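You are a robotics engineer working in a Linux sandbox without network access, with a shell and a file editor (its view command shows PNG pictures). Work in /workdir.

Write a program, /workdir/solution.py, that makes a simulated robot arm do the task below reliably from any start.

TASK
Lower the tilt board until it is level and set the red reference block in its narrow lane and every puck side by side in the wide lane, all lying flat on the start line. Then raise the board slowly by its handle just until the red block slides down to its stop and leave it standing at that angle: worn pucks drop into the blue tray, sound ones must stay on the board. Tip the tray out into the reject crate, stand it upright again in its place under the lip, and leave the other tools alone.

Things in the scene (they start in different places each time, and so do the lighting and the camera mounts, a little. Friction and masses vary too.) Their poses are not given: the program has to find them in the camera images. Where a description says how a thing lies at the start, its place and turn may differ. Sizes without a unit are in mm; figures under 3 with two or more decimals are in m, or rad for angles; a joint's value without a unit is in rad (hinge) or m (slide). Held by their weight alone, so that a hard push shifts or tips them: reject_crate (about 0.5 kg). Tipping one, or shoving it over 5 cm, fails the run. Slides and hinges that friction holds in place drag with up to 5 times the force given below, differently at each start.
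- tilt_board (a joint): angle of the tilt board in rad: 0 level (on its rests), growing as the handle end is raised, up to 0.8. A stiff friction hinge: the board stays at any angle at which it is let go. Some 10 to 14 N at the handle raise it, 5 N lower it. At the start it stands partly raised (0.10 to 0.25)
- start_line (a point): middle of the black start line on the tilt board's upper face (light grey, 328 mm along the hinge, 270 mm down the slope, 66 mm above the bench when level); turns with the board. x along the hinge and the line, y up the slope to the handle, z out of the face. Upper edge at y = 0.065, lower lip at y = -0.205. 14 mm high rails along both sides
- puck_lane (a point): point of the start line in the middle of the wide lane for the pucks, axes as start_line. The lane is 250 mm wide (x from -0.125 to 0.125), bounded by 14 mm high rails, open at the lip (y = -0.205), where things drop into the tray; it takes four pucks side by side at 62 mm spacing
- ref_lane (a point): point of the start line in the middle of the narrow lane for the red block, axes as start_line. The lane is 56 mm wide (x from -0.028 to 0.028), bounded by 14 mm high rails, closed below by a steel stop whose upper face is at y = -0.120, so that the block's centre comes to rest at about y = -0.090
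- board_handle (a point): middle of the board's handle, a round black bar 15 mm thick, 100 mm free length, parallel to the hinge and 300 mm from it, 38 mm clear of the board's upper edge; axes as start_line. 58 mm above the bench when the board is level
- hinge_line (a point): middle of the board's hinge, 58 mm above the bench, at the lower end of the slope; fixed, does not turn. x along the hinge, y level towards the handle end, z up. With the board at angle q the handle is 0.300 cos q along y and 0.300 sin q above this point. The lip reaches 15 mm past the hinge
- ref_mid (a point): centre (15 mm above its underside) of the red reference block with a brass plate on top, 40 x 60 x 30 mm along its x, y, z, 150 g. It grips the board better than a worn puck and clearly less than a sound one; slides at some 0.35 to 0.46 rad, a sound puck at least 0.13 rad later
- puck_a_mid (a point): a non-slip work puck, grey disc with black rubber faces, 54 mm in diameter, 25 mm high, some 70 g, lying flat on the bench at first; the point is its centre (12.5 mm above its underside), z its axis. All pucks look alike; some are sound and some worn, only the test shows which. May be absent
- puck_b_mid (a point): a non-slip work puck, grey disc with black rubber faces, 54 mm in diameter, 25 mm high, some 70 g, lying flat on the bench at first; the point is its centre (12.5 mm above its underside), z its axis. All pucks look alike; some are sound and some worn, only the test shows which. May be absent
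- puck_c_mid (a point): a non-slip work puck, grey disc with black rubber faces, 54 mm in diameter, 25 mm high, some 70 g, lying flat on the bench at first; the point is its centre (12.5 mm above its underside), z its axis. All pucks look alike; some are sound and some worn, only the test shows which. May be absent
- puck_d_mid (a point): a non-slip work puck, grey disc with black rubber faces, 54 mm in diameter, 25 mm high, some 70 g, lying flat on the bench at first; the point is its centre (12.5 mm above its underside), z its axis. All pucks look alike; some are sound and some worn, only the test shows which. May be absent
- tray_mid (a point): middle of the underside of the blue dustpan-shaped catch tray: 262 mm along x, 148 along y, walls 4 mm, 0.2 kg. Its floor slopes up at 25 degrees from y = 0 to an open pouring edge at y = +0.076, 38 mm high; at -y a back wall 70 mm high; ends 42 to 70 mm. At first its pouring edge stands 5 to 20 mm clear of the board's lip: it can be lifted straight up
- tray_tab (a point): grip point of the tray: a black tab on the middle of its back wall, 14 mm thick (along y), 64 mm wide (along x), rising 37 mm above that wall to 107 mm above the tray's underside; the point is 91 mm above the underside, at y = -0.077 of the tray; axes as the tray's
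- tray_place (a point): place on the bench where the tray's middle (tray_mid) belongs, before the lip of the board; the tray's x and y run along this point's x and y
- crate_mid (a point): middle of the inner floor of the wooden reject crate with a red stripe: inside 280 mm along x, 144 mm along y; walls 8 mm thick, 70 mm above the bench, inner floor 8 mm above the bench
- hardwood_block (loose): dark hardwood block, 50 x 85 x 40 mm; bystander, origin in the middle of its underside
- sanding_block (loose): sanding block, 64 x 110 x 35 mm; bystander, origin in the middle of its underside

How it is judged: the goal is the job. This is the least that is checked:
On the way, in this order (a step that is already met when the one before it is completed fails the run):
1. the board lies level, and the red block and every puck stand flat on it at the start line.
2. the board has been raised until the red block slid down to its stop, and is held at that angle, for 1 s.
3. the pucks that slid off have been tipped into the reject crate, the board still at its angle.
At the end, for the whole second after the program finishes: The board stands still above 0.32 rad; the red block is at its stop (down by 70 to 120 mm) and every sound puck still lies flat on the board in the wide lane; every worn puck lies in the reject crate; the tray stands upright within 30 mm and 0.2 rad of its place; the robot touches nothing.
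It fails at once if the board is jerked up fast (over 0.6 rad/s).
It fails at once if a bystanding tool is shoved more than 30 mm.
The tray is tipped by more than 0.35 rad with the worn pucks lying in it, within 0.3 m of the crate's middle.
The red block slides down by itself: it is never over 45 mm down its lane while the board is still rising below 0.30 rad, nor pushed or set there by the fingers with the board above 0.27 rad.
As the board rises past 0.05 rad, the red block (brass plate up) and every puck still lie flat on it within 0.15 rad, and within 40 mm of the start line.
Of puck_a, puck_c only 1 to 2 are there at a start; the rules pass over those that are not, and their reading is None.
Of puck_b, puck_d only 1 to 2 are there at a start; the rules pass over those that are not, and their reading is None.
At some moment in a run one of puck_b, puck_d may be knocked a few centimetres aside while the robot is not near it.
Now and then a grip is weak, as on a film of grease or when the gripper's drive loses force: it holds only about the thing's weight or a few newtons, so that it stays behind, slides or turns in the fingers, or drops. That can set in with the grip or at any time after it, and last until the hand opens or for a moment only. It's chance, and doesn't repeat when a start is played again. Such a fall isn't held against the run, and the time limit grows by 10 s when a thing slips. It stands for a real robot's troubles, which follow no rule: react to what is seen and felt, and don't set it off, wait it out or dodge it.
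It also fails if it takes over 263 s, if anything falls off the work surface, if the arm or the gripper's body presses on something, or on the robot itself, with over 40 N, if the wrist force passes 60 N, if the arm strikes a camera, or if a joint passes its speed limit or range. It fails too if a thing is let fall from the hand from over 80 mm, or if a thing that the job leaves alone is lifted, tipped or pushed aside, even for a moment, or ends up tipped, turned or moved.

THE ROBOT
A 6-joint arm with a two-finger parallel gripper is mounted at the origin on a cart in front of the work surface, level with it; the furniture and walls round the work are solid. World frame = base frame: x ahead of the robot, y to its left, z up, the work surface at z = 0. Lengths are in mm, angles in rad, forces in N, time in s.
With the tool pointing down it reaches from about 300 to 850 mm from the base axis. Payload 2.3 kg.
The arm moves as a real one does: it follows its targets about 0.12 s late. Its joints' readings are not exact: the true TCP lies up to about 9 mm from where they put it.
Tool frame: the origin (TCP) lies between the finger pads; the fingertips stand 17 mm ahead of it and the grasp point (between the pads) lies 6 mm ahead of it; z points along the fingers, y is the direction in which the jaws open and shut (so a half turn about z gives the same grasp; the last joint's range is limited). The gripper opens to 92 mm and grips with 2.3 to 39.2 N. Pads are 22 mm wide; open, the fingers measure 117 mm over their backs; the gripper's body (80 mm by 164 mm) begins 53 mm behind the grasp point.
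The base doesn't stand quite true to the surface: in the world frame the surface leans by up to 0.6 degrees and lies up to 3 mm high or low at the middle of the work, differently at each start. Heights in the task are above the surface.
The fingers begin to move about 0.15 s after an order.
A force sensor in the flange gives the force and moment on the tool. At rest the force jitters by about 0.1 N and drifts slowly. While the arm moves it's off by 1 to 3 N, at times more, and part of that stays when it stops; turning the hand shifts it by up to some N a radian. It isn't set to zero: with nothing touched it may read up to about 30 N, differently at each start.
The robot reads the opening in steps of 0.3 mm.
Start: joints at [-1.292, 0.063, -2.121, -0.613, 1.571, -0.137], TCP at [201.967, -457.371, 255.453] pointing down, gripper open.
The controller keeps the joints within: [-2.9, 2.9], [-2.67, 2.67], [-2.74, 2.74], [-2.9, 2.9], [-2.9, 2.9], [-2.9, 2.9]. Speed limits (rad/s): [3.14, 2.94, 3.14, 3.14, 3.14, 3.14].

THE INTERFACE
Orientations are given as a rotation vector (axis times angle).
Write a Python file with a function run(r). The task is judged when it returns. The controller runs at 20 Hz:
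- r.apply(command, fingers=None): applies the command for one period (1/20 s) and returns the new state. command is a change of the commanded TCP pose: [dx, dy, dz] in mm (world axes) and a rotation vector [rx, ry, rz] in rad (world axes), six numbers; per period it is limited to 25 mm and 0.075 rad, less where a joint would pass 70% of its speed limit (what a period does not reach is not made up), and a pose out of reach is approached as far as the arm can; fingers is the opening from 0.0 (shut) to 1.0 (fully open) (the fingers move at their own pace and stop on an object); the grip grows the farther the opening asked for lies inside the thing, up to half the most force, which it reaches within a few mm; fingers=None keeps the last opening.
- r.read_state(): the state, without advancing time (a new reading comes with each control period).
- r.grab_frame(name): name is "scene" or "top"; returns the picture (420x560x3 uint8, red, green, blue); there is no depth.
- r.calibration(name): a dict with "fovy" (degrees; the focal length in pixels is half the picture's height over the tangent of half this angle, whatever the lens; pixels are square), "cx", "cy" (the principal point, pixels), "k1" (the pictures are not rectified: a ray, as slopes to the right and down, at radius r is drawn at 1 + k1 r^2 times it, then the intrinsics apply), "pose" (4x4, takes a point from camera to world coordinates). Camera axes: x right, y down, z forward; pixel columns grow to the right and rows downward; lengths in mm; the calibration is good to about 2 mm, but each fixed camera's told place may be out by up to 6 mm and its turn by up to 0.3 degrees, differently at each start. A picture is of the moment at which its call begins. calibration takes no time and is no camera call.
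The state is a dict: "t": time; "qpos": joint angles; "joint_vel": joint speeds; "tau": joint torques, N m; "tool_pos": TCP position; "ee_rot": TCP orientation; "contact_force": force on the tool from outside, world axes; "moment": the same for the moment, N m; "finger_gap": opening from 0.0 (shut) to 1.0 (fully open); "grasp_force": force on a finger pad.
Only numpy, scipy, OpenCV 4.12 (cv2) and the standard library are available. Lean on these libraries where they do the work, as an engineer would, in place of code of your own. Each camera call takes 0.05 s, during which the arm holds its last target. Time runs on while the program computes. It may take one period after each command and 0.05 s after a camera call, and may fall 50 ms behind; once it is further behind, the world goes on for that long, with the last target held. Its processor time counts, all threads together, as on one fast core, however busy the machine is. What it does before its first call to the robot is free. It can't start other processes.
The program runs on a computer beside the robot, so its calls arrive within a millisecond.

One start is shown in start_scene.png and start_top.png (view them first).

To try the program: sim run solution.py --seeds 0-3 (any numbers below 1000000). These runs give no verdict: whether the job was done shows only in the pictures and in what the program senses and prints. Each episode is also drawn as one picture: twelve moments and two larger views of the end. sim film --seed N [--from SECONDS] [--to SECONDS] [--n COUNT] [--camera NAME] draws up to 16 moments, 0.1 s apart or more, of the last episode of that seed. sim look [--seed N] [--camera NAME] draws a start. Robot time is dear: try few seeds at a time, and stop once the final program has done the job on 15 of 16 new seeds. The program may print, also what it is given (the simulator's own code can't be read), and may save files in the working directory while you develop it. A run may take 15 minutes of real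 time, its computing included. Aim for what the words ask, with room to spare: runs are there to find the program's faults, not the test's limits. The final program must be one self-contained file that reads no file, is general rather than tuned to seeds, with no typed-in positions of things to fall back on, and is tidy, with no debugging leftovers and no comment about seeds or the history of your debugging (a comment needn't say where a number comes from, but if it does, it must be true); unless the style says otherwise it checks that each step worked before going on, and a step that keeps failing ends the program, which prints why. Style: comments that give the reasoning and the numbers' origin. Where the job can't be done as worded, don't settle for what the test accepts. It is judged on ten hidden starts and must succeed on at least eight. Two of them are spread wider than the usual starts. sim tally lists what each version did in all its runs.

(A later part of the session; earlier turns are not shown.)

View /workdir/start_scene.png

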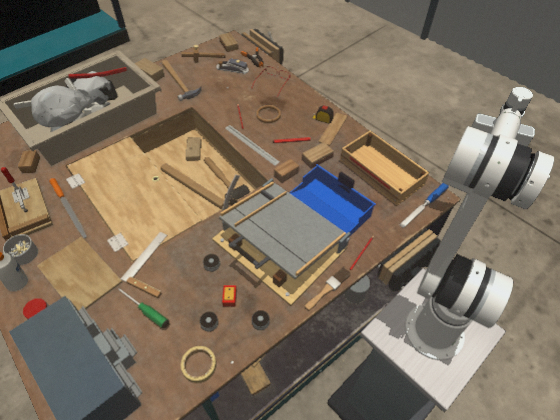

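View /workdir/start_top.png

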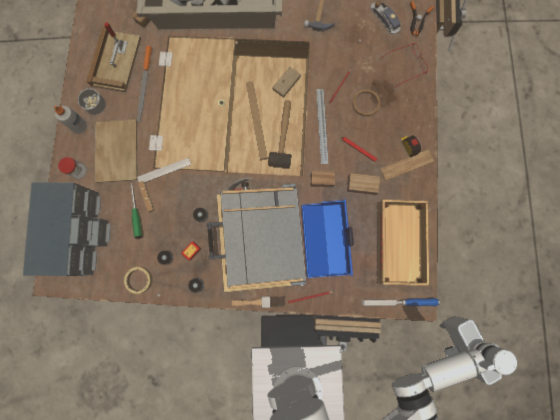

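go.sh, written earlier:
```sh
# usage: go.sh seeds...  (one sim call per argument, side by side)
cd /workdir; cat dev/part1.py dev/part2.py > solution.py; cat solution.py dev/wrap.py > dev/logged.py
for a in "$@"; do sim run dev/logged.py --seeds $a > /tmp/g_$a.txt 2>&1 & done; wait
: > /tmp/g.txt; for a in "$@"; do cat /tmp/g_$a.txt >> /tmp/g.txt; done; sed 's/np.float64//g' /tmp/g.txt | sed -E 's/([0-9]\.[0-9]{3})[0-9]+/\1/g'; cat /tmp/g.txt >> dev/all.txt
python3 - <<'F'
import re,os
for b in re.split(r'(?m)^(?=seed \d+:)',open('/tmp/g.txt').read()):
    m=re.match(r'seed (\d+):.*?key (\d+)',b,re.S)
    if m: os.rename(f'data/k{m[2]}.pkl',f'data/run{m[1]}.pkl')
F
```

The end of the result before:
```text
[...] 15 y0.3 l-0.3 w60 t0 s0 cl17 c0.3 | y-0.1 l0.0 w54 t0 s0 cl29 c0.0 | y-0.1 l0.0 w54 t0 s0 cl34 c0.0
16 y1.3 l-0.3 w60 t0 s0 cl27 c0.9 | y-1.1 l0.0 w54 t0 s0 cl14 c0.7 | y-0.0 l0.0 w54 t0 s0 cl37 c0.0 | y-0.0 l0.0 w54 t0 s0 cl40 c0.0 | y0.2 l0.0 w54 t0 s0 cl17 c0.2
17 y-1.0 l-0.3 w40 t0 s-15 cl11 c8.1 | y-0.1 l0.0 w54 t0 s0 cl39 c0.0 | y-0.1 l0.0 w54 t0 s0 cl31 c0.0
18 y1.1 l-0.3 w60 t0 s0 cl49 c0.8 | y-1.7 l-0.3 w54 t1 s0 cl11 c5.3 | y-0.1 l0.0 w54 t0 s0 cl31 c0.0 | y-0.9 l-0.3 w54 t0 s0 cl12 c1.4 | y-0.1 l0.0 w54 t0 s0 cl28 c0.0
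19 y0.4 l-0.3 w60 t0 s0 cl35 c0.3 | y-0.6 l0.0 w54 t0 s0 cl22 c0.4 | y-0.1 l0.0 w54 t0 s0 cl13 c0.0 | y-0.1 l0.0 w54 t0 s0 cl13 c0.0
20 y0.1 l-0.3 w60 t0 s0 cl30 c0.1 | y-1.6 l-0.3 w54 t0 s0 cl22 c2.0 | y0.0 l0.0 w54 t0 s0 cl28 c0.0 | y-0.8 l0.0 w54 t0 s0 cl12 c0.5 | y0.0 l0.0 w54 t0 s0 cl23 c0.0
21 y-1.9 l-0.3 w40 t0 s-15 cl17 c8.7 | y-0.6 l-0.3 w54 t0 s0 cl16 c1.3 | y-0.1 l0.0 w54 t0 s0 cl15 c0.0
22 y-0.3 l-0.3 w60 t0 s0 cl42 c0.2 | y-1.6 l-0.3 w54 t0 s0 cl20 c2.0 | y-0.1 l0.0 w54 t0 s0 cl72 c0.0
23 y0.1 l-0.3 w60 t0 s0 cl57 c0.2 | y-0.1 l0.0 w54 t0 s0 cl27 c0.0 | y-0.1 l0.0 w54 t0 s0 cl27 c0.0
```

```bash
cd /workdir; time bash dev/go.sh 0 5
```

```text
seed 0: ran (149.9 s, 3.55 s of it while the program computed)
  peaks (forces smoothed over 0.04 s; joint_speed as a share of its limit): {'wrist_N': 29.31, 'joint_speed': 0.39}
  printed:
       0.5 s  board at 0.22 rad, 3 pucks
      15.4 s  arm less camera: [-1.3 -0.4  9.7] mm
      21.7 s  lowering: drag 6 N, rests felt: True, at -0.000
      26.1 s  seen [-25.1 159.7] [-35.9 263.6] [-122.7  212. ] [-227.8  204.2] yaw -0.900
      26.6 s  moving the block to x = 128.0 Grip(angles=((0.553), 0, 0), width=(40.0), tight=True, shift=15, cost=(11.452), clearance=(8.999))
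      31.1 s  surface 0.0
      36.8 s  early -2.0
      40.8 s  seen [-30.7 -26.6] [-35.9 263.6] [-122.7  212. ] [-227.8  204.2] yaw -0.007
      41.3 s  moving the block to x = 128.0 Grip(angles=((-0.123), -0.3, 0), width=(60.0), tight=False, shift=0.0, cost=(0.004), clearance=(39.015))
      46.1 s  surface -1.1
      51.1 s  early 0.9
      54.9 s  seen [128.8  -1.7] [-104.8  266.2] [-122.7  212.1] [-227.8  204.2] yaw -0.011
      55.3 s  moving a puck to x = -107.0 Grip(angles=((-0.116), 0, 0), width=54.0, tight=False, shift=0.0, cost=(6.800e-17), clearance=(54.549))
      61.0 s  surface 1.0
      66.1 s  early -0.5
      69.2 s  seen [128.8  -1.7] [-104.8  266.2] [-122.7  212.1] [-108.2   -0.7] yaw -0.008
      69.4 s  moving a puck to x = -31.0 Grip(angles=((0.668), 0, 0), width=54.0, tight=False, shift=0.0, cost=(0.549), clearance=(14.572))
      75.3 s  surface 2.5
      80.9 s  early -0.0
      84.0 s  seen [128.8  -1.7] [-31.8  -1.2] [-122.8  211.6] [-108.1   -0.7] yaw -0.011
      84.1 s  moving a puck to x = 45.0 Grip(angles=((-0.116), 0, 0), width=54.0, tight=False, shift=0.0, cost=(1.651e-16), clearance=(22.873))
      89.6 s  surface 1.9
      94.9 s  early 1.0
      98.0 s  seen [128.8  -1.7] [44.3 -0.9] [-31.8  -1.2] [-108.2   -0.7] yaw -0.009
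    0.29 -1.0 12 | 0.302 -1.0 11 | 0.307 -1.0 11 | 0.312 -1.0 11 | 0.317 -1.0 11 | 0.322 -1.0 11 | 0.328 -1.0 10 | 0.333 -1.0 10 | 0.338 -1.0 10 | 0.343 -2.0 10 | 0.349 -2.0 11 | 0.355 -2.0 10 | 0.36 -1.0 11 | 0.365 -1.0 10 | 0.37 -1.0 10 | 0.375 -1.0 10 | 0.38 -2.0 10 | 0.385 -2.0 10 | 0.39 -2.0 10 | 0.395 -1.0 10 | 0.4 -1.0 10 | 0.405 -1.0 10 | 0.41 -1.0 10 | 0.415 -1.0 10 | 0.42 -2.0 10 | 0.425 -2.0 10 | 0.43 -2.0 11 | 0.434 -1.0 10 | 0.439 -1.0 10 | 0.444 -1.0 10 | 0.449 -2.0 9 | 0.454 -5.0 9 | 0.458 -23.0 9 | 0.458 -59.0 9 | 0.458 -90.0 8 |  115.0 s  block at its stop, board at 0.458 rad, pull 8 N
     119.8 s  tray [ 1.1 -5.2  0. ] -0.035 empty False pucks [[43.0, -339.0, -66.0], [-32.0, -340.0, -66.0], [-108.0, -25.0, 82.0]]
     148.1 s  tray [ 0.2 -4.1  0. ] 0.010 empty True pucks [[-108.0, -25.0, 82.0]]
     148.1 s  done
    key 91482719
    qmin [-1.29 -0.1  -2.38 -2.15  0.71 -1.29] qmax [ 0.68  0.92 -1.32 -0.19  1.79  0.8 ]
seed 0 drawn, picture: /workdir/pics/film_35_0.png
1 run
seed 5: ran (174.42 s, 5.62 s of it while the program computed)
  peaks (forces smoothed over 0.04 s; joint_speed as a share of its limit): {'wrist_N': 29.61, 'joint_speed': 0.41}
  printed:
       0.6 s  board at 0.12 rad, 4 pucks
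      16.6 s  arm less camera: [4.9 0.8 5.1] mm
      21.6 s  lowering: drag 7 N, rests felt: True, at 0.006
      25.9 s  seen [-26.7 328.8] [ -2.1 173.5] [-106.5  217.9] [-118.5  338.4] [-214.6  225.4] yaw -0.514
      26.6 s  moving the block to x = 128.0 Grip(angles=((-0.576), -0.3, 0), width=(60.0), tight=False, shift=0.0, cost=(0.360), clearance=(27.862))
      32.3 s  surface 5.6
      38.5 s  early 2.6
      42.4 s  seen [125.4  -1.2] [ -2.1 173.5] [-106.5  217.9] [-118.5  338.4] [-214.5  225.4] yaw 0.040
      43.0 s  moving a puck to x = -122.2 Grip(angles=((-0.061), 0, 0), width=54.0, tight=False, shift=0.0, cost=(6.800e-17), clearance=(16.495))
      48.3 s  surface 3.5
      53.3 s  early 0.4
      56.4 s  seen [125.4  -1.2] [ -2.1 173.5] [-103.7  -39. ] [-118.5  338.4] [-214.5  225.4] yaw 0.040
      57.0 s  moving a puck to x = -122.2 Grip(angles=((-0.061), 0, 0), width=54.0, tight=False, shift=0.0, cost=(1.262e-16), clearance=(41.289))
      61.7 s  surface -0.3
      62.5 s  poor grip: 54 mm, 9 N
      65.4 s  seen [125.3  -1.2] [ -2.1 173.5] [-104.   -38.5] [-118.5  338.4] [-214.5  225.4] yaw 0.039
      66.0 s  moving a puck to x = -122.2 Grip(angles=((-0.061), 0, 0), width=54.0, tight=False, shift=0.0, cost=(9.714e-18), clearance=(40.963))
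      70.7 s  surface -0.3
      74.9 s  early -0.0
      77.9 s  seen [125.4  -1.2] [ -2.1 173.5] [-118.5  338.4] [-121.9    0. ] [-214.5  225.4] yaw 0.040
      78.4 s  moving a puck to x = -61.4 Grip(angles=((-0.061), 0, 0), width=54.0, tight=False, shift=0.0, cost=(1.651e-16), clearance=(53.779))
      84.0 s  surface 5.5
      89.5 s  early 0.9
      92.5 s  seen [125.4  -1.2] [ -2.1 173.5] [-63.9  -0.1] [-121.9    0. ] [-214.5  225.4] yaw 0.039
      92.8 s  moving a puck to x = -0.6 Grip(angles=((-0.061), 0, 0), width=54.0, tight=False, shift=0.0, cost=(9.714e-18), clearance=(78.931))
      98.3 s  surface 2.7
     103.6 s  early 1.6
     106.6 s  seen [125.3  -1.2] [ -2.1 173.5] [-2.8 -0.2] [-63.8  -0.1] [-121.9    0. ] yaw 0.038
     106.8 s  moving a puck to x = 60.2 Grip(angles=((1.509), 0, 0), width=54.0, tight=False, shift=0.0, cost=(1.099), clearance=(13.508))
     112.8 s  surface 3.5
     118.7 s  early 2.3
     121.8 s  seen [125.4  -1.2] [62.7 -0.4] [-2.7 -0.2] [-63.8  -0.1] [-121.9    0. ] yaw 0.039
    0.29 0.0 13 | 0.302 0.0 12 | 0.307 0.0 12 | 0.312 0.0 12 | 0.317 0.0 12 | 0.323 0.0 11 | 0.328 0.0 12 | 0.333 0.0 12 | 0.338 0.0 12 | 0.343 0.0 12 | 0.348 0.0 12 | 0.354 0.0 11 | 0.359 0.0 11 | 0.364 0.0 10 | 0.369 0.0 10 | 0.374 0.0 10 | 0.379 0.0 10 | 0.384 0.0 11 | 0.389 0.0 10 | 0.394 0.0 11 | 0.399 0.0 11 | 0.404 0.0 10 | 0.409 0.0 10 | 0.414 0.0 10 | 0.419 0.0 11 | 0.424 0.0 11 | 0.429 0.0 10 | 0.434 0.0 10 | 0.439 0.0 10 | 0.444 0.0 10 | 0.449 0.0 10 | 0.454 0.0 11 | 0.459 0.0 10 | 0.464 -3.0 10 | 0.467 -20.0 10 | 0.467 -53.0 10 | 0.467 -90.0 10 |  139.3 s  block at its stop, board at 0.467 rad, pull 10 N
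     144.2 s  tray [ 0.6 -2.7  0. ] -0.036 empty False pucks [[58.0, -343.0, -66.0], [-2.0, -25.0, 84.0], [-64.0, -25.0, 84.0], [-125.0, -333.0, -66.0]]
     172.6 s  tray [ 0. -1.  0.] 0.004 empty True pucks [[-2.0, -25.0, 84.0], [-64.0, -25.0, 84.0]]
     172.6 s  done
    key 87131619
    qmin [-1.29 -0.08 -2.41 -2.18  0.76 -1.14] qmax [ 0.68  1.03 -1.46 -0.36  1.69  1.23]
seed 5 drawn, picture: /workdir/pics/film_34_5.png
1 run

real	5m59.132s
user	0m0.196s
sys	0m0.075s
```

View /workdir/pics/film_34_5.png

```bash
cd /workdir; sim film --seed 5 --from 148 --to 171 --n 16 --camera scene; python3 - <<'E'
import pickle,cv2,numpy as np
ims=[]
for s in (0,5):
  L,P,cal=pickle.load(open(f'data/run{s}.pkl','rb'))
  ims.append(np.hstack([cv2.resize(cv2.imdecode(p[2],1)[160:310,200:450,::-1],None,fx=3.5,fy=3.5,interpolation=cv2.INTER_CUBIC) for p in P[-2:]]))
cv2.imwrite('/tmp/a.png',np.vstack(ims))
np.set_printoptions(precision=2,suppress=True,linewidth=200)
for i,s in enumerate(L):
    if (147<s['t']<171 and i%8==0) or 61.5<s['t']<62.8: print(round(s['t'],2),s['tool_pos'].round(),s['contact_force'].round(1),s['moment'],round(s['finger_gap']*92,1),round(s['grasp_force'],1))
E
```

View /tmp/a.png

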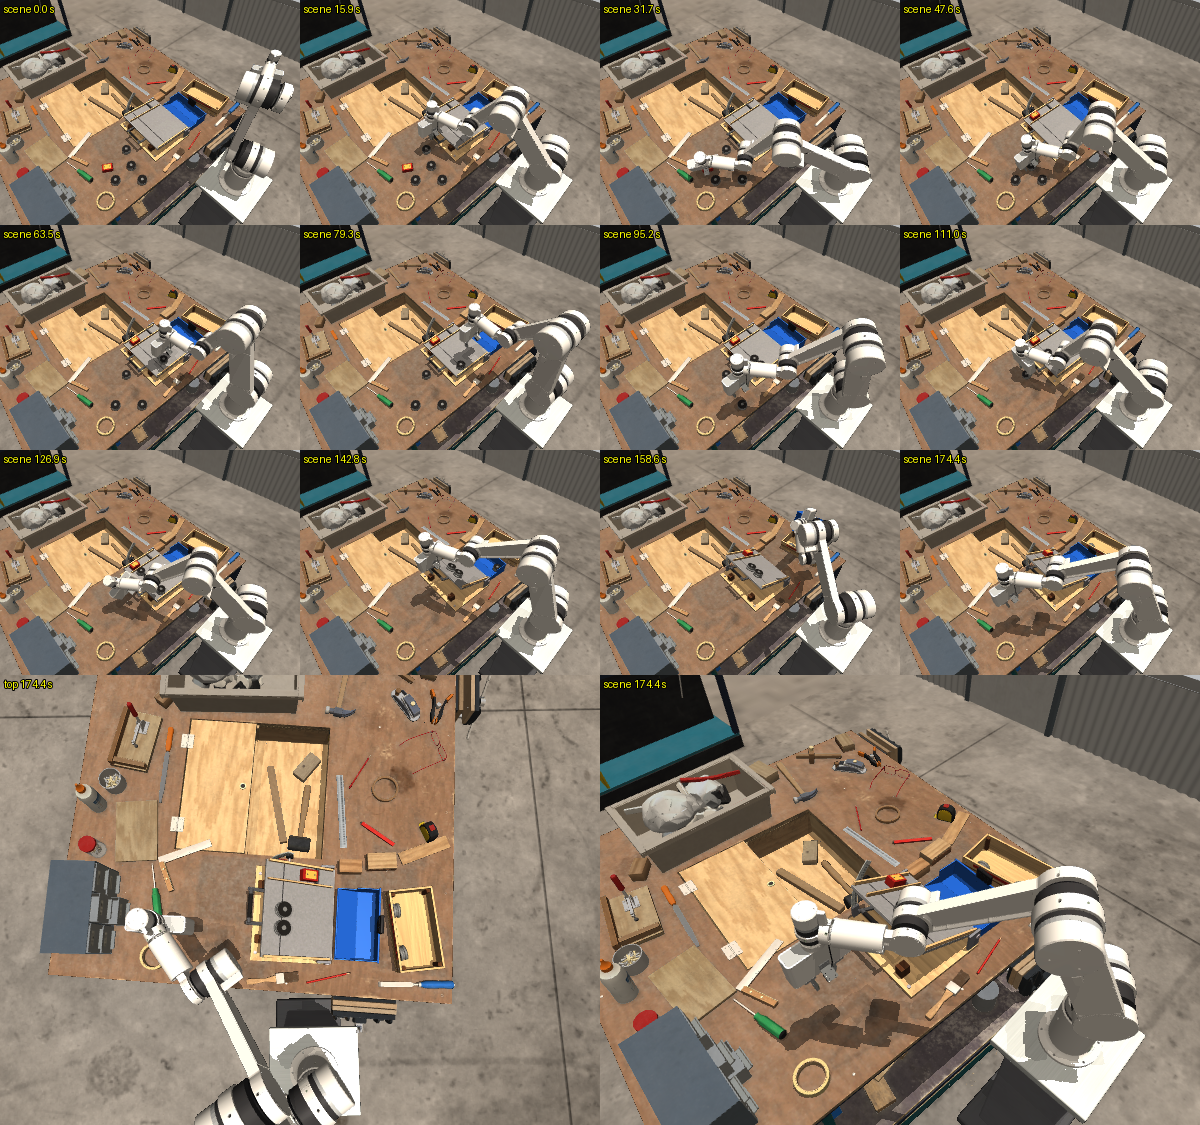

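```text
picture: /workdir/pics/part_2_5.png
61.51 [462.  94.  89.] [  0.3 -13.   -2.2] [-0.85 -0.09  0.27] 73.9 0.0
61.56 [462.  94.  88.] [  0.5 -12.9  -2.1] [-0.84 -0.08  0.27] 73.9 0.0
61.61 [462.  94.  88.] [ -1.9 -13.7   3. ] [-0.75  0.29  0.37] 73.9 2.4
61.66 [462.  94.  88.] [-12.9 -15.7  16.4] [-0.63  2.44  0.83] 73.9 9.0
61.71 [462.  94.  88.] [-16.3 -17.1  22.7] [-0.58  3.02  0.95] 73.9 12.2
61.76 [462.  94.  88.] [-10.2 -15.3  12. ] [-0.7   1.86  0.71] 73.9 6.9
61.81 [462.  94.  88.] [  0.7 -13.2  -1. ] [-0.82 -0.19  0.26] 73.9 0.4
61.86 [461.  94.  88.] [  0.3 -13.6  -1.8] [-0.87 -0.06  0.29] 73.9 0.0
61.91 [461.  94.  89.] [  0.6 -13.   -2.3] [-0.84 -0.08  0.28] 73.9 0.0
61.96 [461.  94.  91.] [  0.4 -13.1  -2.2] [-0.86 -0.08  0.28] 73.9 0.0
62.01 [462.  94.  92.] [  0.2 -13.3  -1.8] [-0.87 -0.06  0.3 ] 73.9 0.0
62.06 [462.  94.  92.] [ -0.3 -13.2  -2.1] [-0.87 -0.05  0.3 ] 71.3 0.0
62.11 [462.  94.  92.] [  0.1 -13.2  -2.7] [-0.88 -0.07  0.29] 66.0 0.0
62.16 [462.  94.  92.] [ -0.1 -13.   -2.5] [-0.87 -0.06  0.29] 59.8 0.0
62.21 [462.  94.  92.] [ -0.7 -11.1  -2. ] [-0.62 -0.03  0.27] 53.9 20.4
62.26 [462.  94.  92.] [ -0.4 -12.8  -1.4] [-0.81  0.03  0.28] 53.6 19.6
62.31 [462.  94.  92.] [ -0.8 -12.8  -0.7] [-0.81  0.08  0.29] 53.6 19.6
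62.36 [462.  94.  92.] [ -0.7 -12.7  -0.4] [-0.81  0.09  0.29] 53.6 19.6
62.41 [462.  94.  92.] [ -0.3 -12.3  -1.3] [-0.7  -0.    0.29] 53.9 11.3
62.46 [462.  94.  92.] [ -0.1 -12.4  -1.2] [-0.7  -0.06  0.28] 53.9 8.7
62.51 [462.  94.  92.] [  0.1 -12.1  -1.3] [-0.71 -0.08  0.28] 53.9 8.5
62.56 [462.  94.  92.] [ -0.1 -12.3  -1.2] [-0.71 -0.08  0.28] 53.9 8.5
62.61 [462.  94.  92.] [ -0.2 -12.2  -1. ] [-0.7  -0.07  0.28] 53.9 8.4
62.66 [462.  94.  92.] [ -0.1 -13.1  -2.4] [-0.86 -0.06  0.28] 56.9 0.0
62.71 [462.  94.  92.] [  0.2 -13.1  -2.2] [-0.85 -0.07  0.28] 62.2 0.0
62.76 [462.  94.  92.] [  0.3 -12.7  -2.4] [-0.85 -0.08  0.27] 68.0 0.0
147.11 [ 509. -244.  254.] [  0.3 -12.5  -2.8] [-0.86 -0.07  0.25] 43.9 0.0
147.51 [ 511. -245.  247.] [ -0.2 -12.7  -1.3] [-0.83 -0.07  0.24] 43.9 0.0
147.91 [ 508. -244.  163.] [  0.1 -12.4  -2.1] [-0.83 -0.1   0.23] 43.9 0.0
148.31 [ 509. -244.  146.] [  0.2 -13.3  -2.4] [-0.88 -0.08  0.24] 43.9 0.0
148.71 [ 509. -244.  137.] [  0.3 -12.9  -1.5] [-0.82 -0.06  0.24] 43.9 0.0
149.11 [ 509. -244.  125.] [  0.6 -13.2  -1.5] [-0.83 -0.08  0.24] 43.9 0.0
149.51 [ 509. -244.  113.] [  0.1 -13.1  -1.5] [-0.84 -0.07  0.24] 43.9 0.0
149.91 [ 509. -244.  101.] [ -0.3 -12.3  -2.1] [-0.8  -0.05  0.25] 43.9 0.0
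150.31 [ 508. -244.   99.] [  0.2 -12.4  -2.3] [-0.84 -0.08  0.24] 35.9 0.0
150.71 [ 509. -244.   99.] [  0.1 -12.4  -2.2] [-0.66 -0.06  0.24] 13.8 19.6
151.11 [ 507. -244.  107.] [ -0.2 -13.   -6.6] [-0.97 -0.03  0.25] 13.8 19.6
151.51 [ 509. -244.  151.] [ -0.  -12.2  -5.5] [-0.97 -0.04  0.24] 13.8 19.6
151.91 [ 509. -245.  192.] [  0.5 -12.7  -5.6] [-1.03 -0.07  0.24] 13.8 19.6
152.31 [ 509. -250.  197.] [  1.  -12.6  -5.5] [-0.94 -0.09  0.22] 13.8 19.6
152.71 [ 508. -296.  197.] [ -0.1 -11.7  -6. ] [-0.93 -0.07  0.25] 13.8 19.6
153.11 [ 508. -371.  197.] [  0.3 -14.   -5. ] [-1.02 -0.09  0.29] 13.8 19.6
153.51 [ 508. -446.  197.] [  1.5 -13.7  -5.5] [-1.01 -0.12  0.3 ] 13.8 19.6
153.91 [ 507. -493.  197.] [  0.4 -13.6  -4.3] [-1.03 -0.08  0.34] 13.8 19.6
154.31 [ 507. -500.  198.] [  0.  -13.5  -5.7] [-1.01 -0.1   0.36] 13.8 19.6
154.71 [ 508. -503.  206.] [  0.3 -14.1  -5.7] [-0.96 -0.09  0.36] 13.8 19.6
155.11 [ 508. -508.  219.] [  0.8 -12.4  -4.8] [-0.72 -0.12  0.29] 13.8 19.6
155.51 [ 509. -512.  236.] [ -1.  -11.2  -5.9] [-0.48 -0.03  0.28] 13.8 19.6
155.91 [ 508. -506.  251.] [  0.7 -11.6  -6.7] [-0.25 -0.04  0.27] 13.8 19.6
156.31 [ 506. -480.  265.] [  0.5 -10.1  -7. ] [-0.03 -0.05  0.23] 13.8 19.6
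156.71 [ 504. -455.  272.] [-0.1 -9.7 -5.9] [ 0.21 -0.02  0.2 ] 13.8 19.6
157.11 [ 502. -432.  272.] [-0.1 -9.1 -6.4] [ 0.42 -0.02  0.19] 13.8 19.6
157.51 [ 500. -416.  271.] [-0.  -8.8 -7.5] [ 0.61 -0.04  0.17] 13.8 19.6
157.91 [ 500. -411.  270.] [-0.  -8.9 -7.2] [ 0.64 -0.05  0.18] 13.8 19.6
158.31 [ 500. -410.  270.] [ 0.1 -8.7 -7.2] [ 0.66 -0.05  0.18] 13.8 19.6
158.71 [ 500. -410.  270.] [ 0.1 -8.5 -7.2] [ 0.66 -0.06  0.19] 13.8 19.6
159.11 [ 500. -410.  270.] [ 0.1 -8.4 -7.4] [ 0.65 -0.05  0.18] 13.8 19.6
159.51 [ 502. -422.  270.] [-0.  -8.8 -7.3] [ 0.5  -0.01  0.17] 13.8 19.6
159.91 [ 505. -460.  268.] [-0.4 -8.8 -5.8] [ 0.16 -0.04  0.21] 13.8 19.6
160.31 [ 509. -507.  249.] [-0.8 -9.4 -5.3] [-0.32 -0.06  0.24] 13.8 19.6
160.71 [ 509. -508.  222.] [  0.7 -12.3  -3.3] [-0.7  -0.04  0.31] 13.8 19.6
161.11 [ 508. -500.  201.] [  0.  -12.9  -4.1] [-0.9  -0.08  0.34] 13.8 19.6
161.51 [ 507. -491.  197.] [ -0.1 -13.1  -4.1] [-0.97 -0.09  0.33] 13.8 19.6
161.91 [ 508. -439.  197.] [  0.4 -13.9  -2.9] [-0.97 -0.06  0.34] 13.8 19.6
162.31 [ 509. -363.  198.] [ -0.7 -11.8  -3.6] [-0.93 -0.05  0.31] 13.8 19.6
162.71 [ 510. -290.  198.] [  1.6 -13.4  -4.2] [-0.88 -0.07  0.26] 13.8 19.6
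163.11 [ 511. -249.  197.] [  1.1 -13.   -4.5] [-0.93 -0.11  0.24] 13.8 19.6
163.51 [ 511. -245.  197.] [  0.4 -13.   -4.4] [-0.95 -0.07  0.26] 13.8 19.6
163.91 [ 511. -245.  188.] [  1.3 -11.8  -3.9] [-0.89 -0.1   0.22] 13.8 19.6
164.31 [ 511. -245.  177.] [  0.5 -12.4  -3.5] [-0.91 -0.08  0.25] 13.8 19.6
164.71 [ 511. -245.  165.] [  0.8 -13.   -3.4] [-0.94 -0.08  0.26] 13.8 19.6
165.11 [ 511. -245.  153.] [  0.4 -12.5  -3.8] [-0.93 -0.06  0.26] 13.8 19.6
165.51 [ 511. -245.  141.] [  0.2 -12.9  -4.2] [-0.95 -0.08  0.25] 13.8 19.6
165.91 [ 511. -245.  129.] [  0.8 -12.5  -3.9] [-0.92 -0.09  0.25] 13.8 19.6
166.31 [ 511. -245.  117.] [  0.4 -12.8  -3.4] [-0.91 -0.04  0.27] 13.8 19.6
166.71 [ 511. -245.  111.] [  0.3 -12.4  -3.4] [-0.89 -0.05  0.26] 13.8 19.6
167.11 [ 511. -245.  106.] [  0.2 -12.7  -3.4] [-0.9  -0.06  0.25] 13.8 19.6
167.51 [ 511. -245.  102.] [ -0.1 -12.7  -3.3] [-0.89 -0.02  0.27] 13.8 19.6
167.91 [ 511. -245.   99.] [ -0.9 -13.5   2.7] [-0.76  0.12  0.3 ] 13.8 19.6
168.31 [ 511. -245.  100.] [ -0.1 -13.3  -1.8] [-0.86 -0.06  0.28] 40.4 0.0
168.71 [ 510. -244.  103.] [  0.  -12.6  -2.6] [-0.84 -0.09  0.25] 43.9 0.0
169.11 [ 511. -245.  189.] [ -0.4 -12.   -3.4] [-0.89 -0.09  0.28] 43.9 0.0
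169.51 [ 512. -246.  257.] [  0.3 -12.5  -1.4] [-0.82 -0.08  0.23] 43.9 0.0
169.91 [ 510. -208.  253.] [  1.  -14.1  -1.7] [-0.86 -0.05  0.28] 43.9 0.0
170.31 [ 508. -105.  254.] [  0.2 -12.9  -0.9] [-0.85 -0.08  0.26] 43.9 0.0
170.71 [504.  41. 254.] [ -0.2 -14.1  -3.4] [-0.87 -0.07  0.28] 43.9 0.0
```

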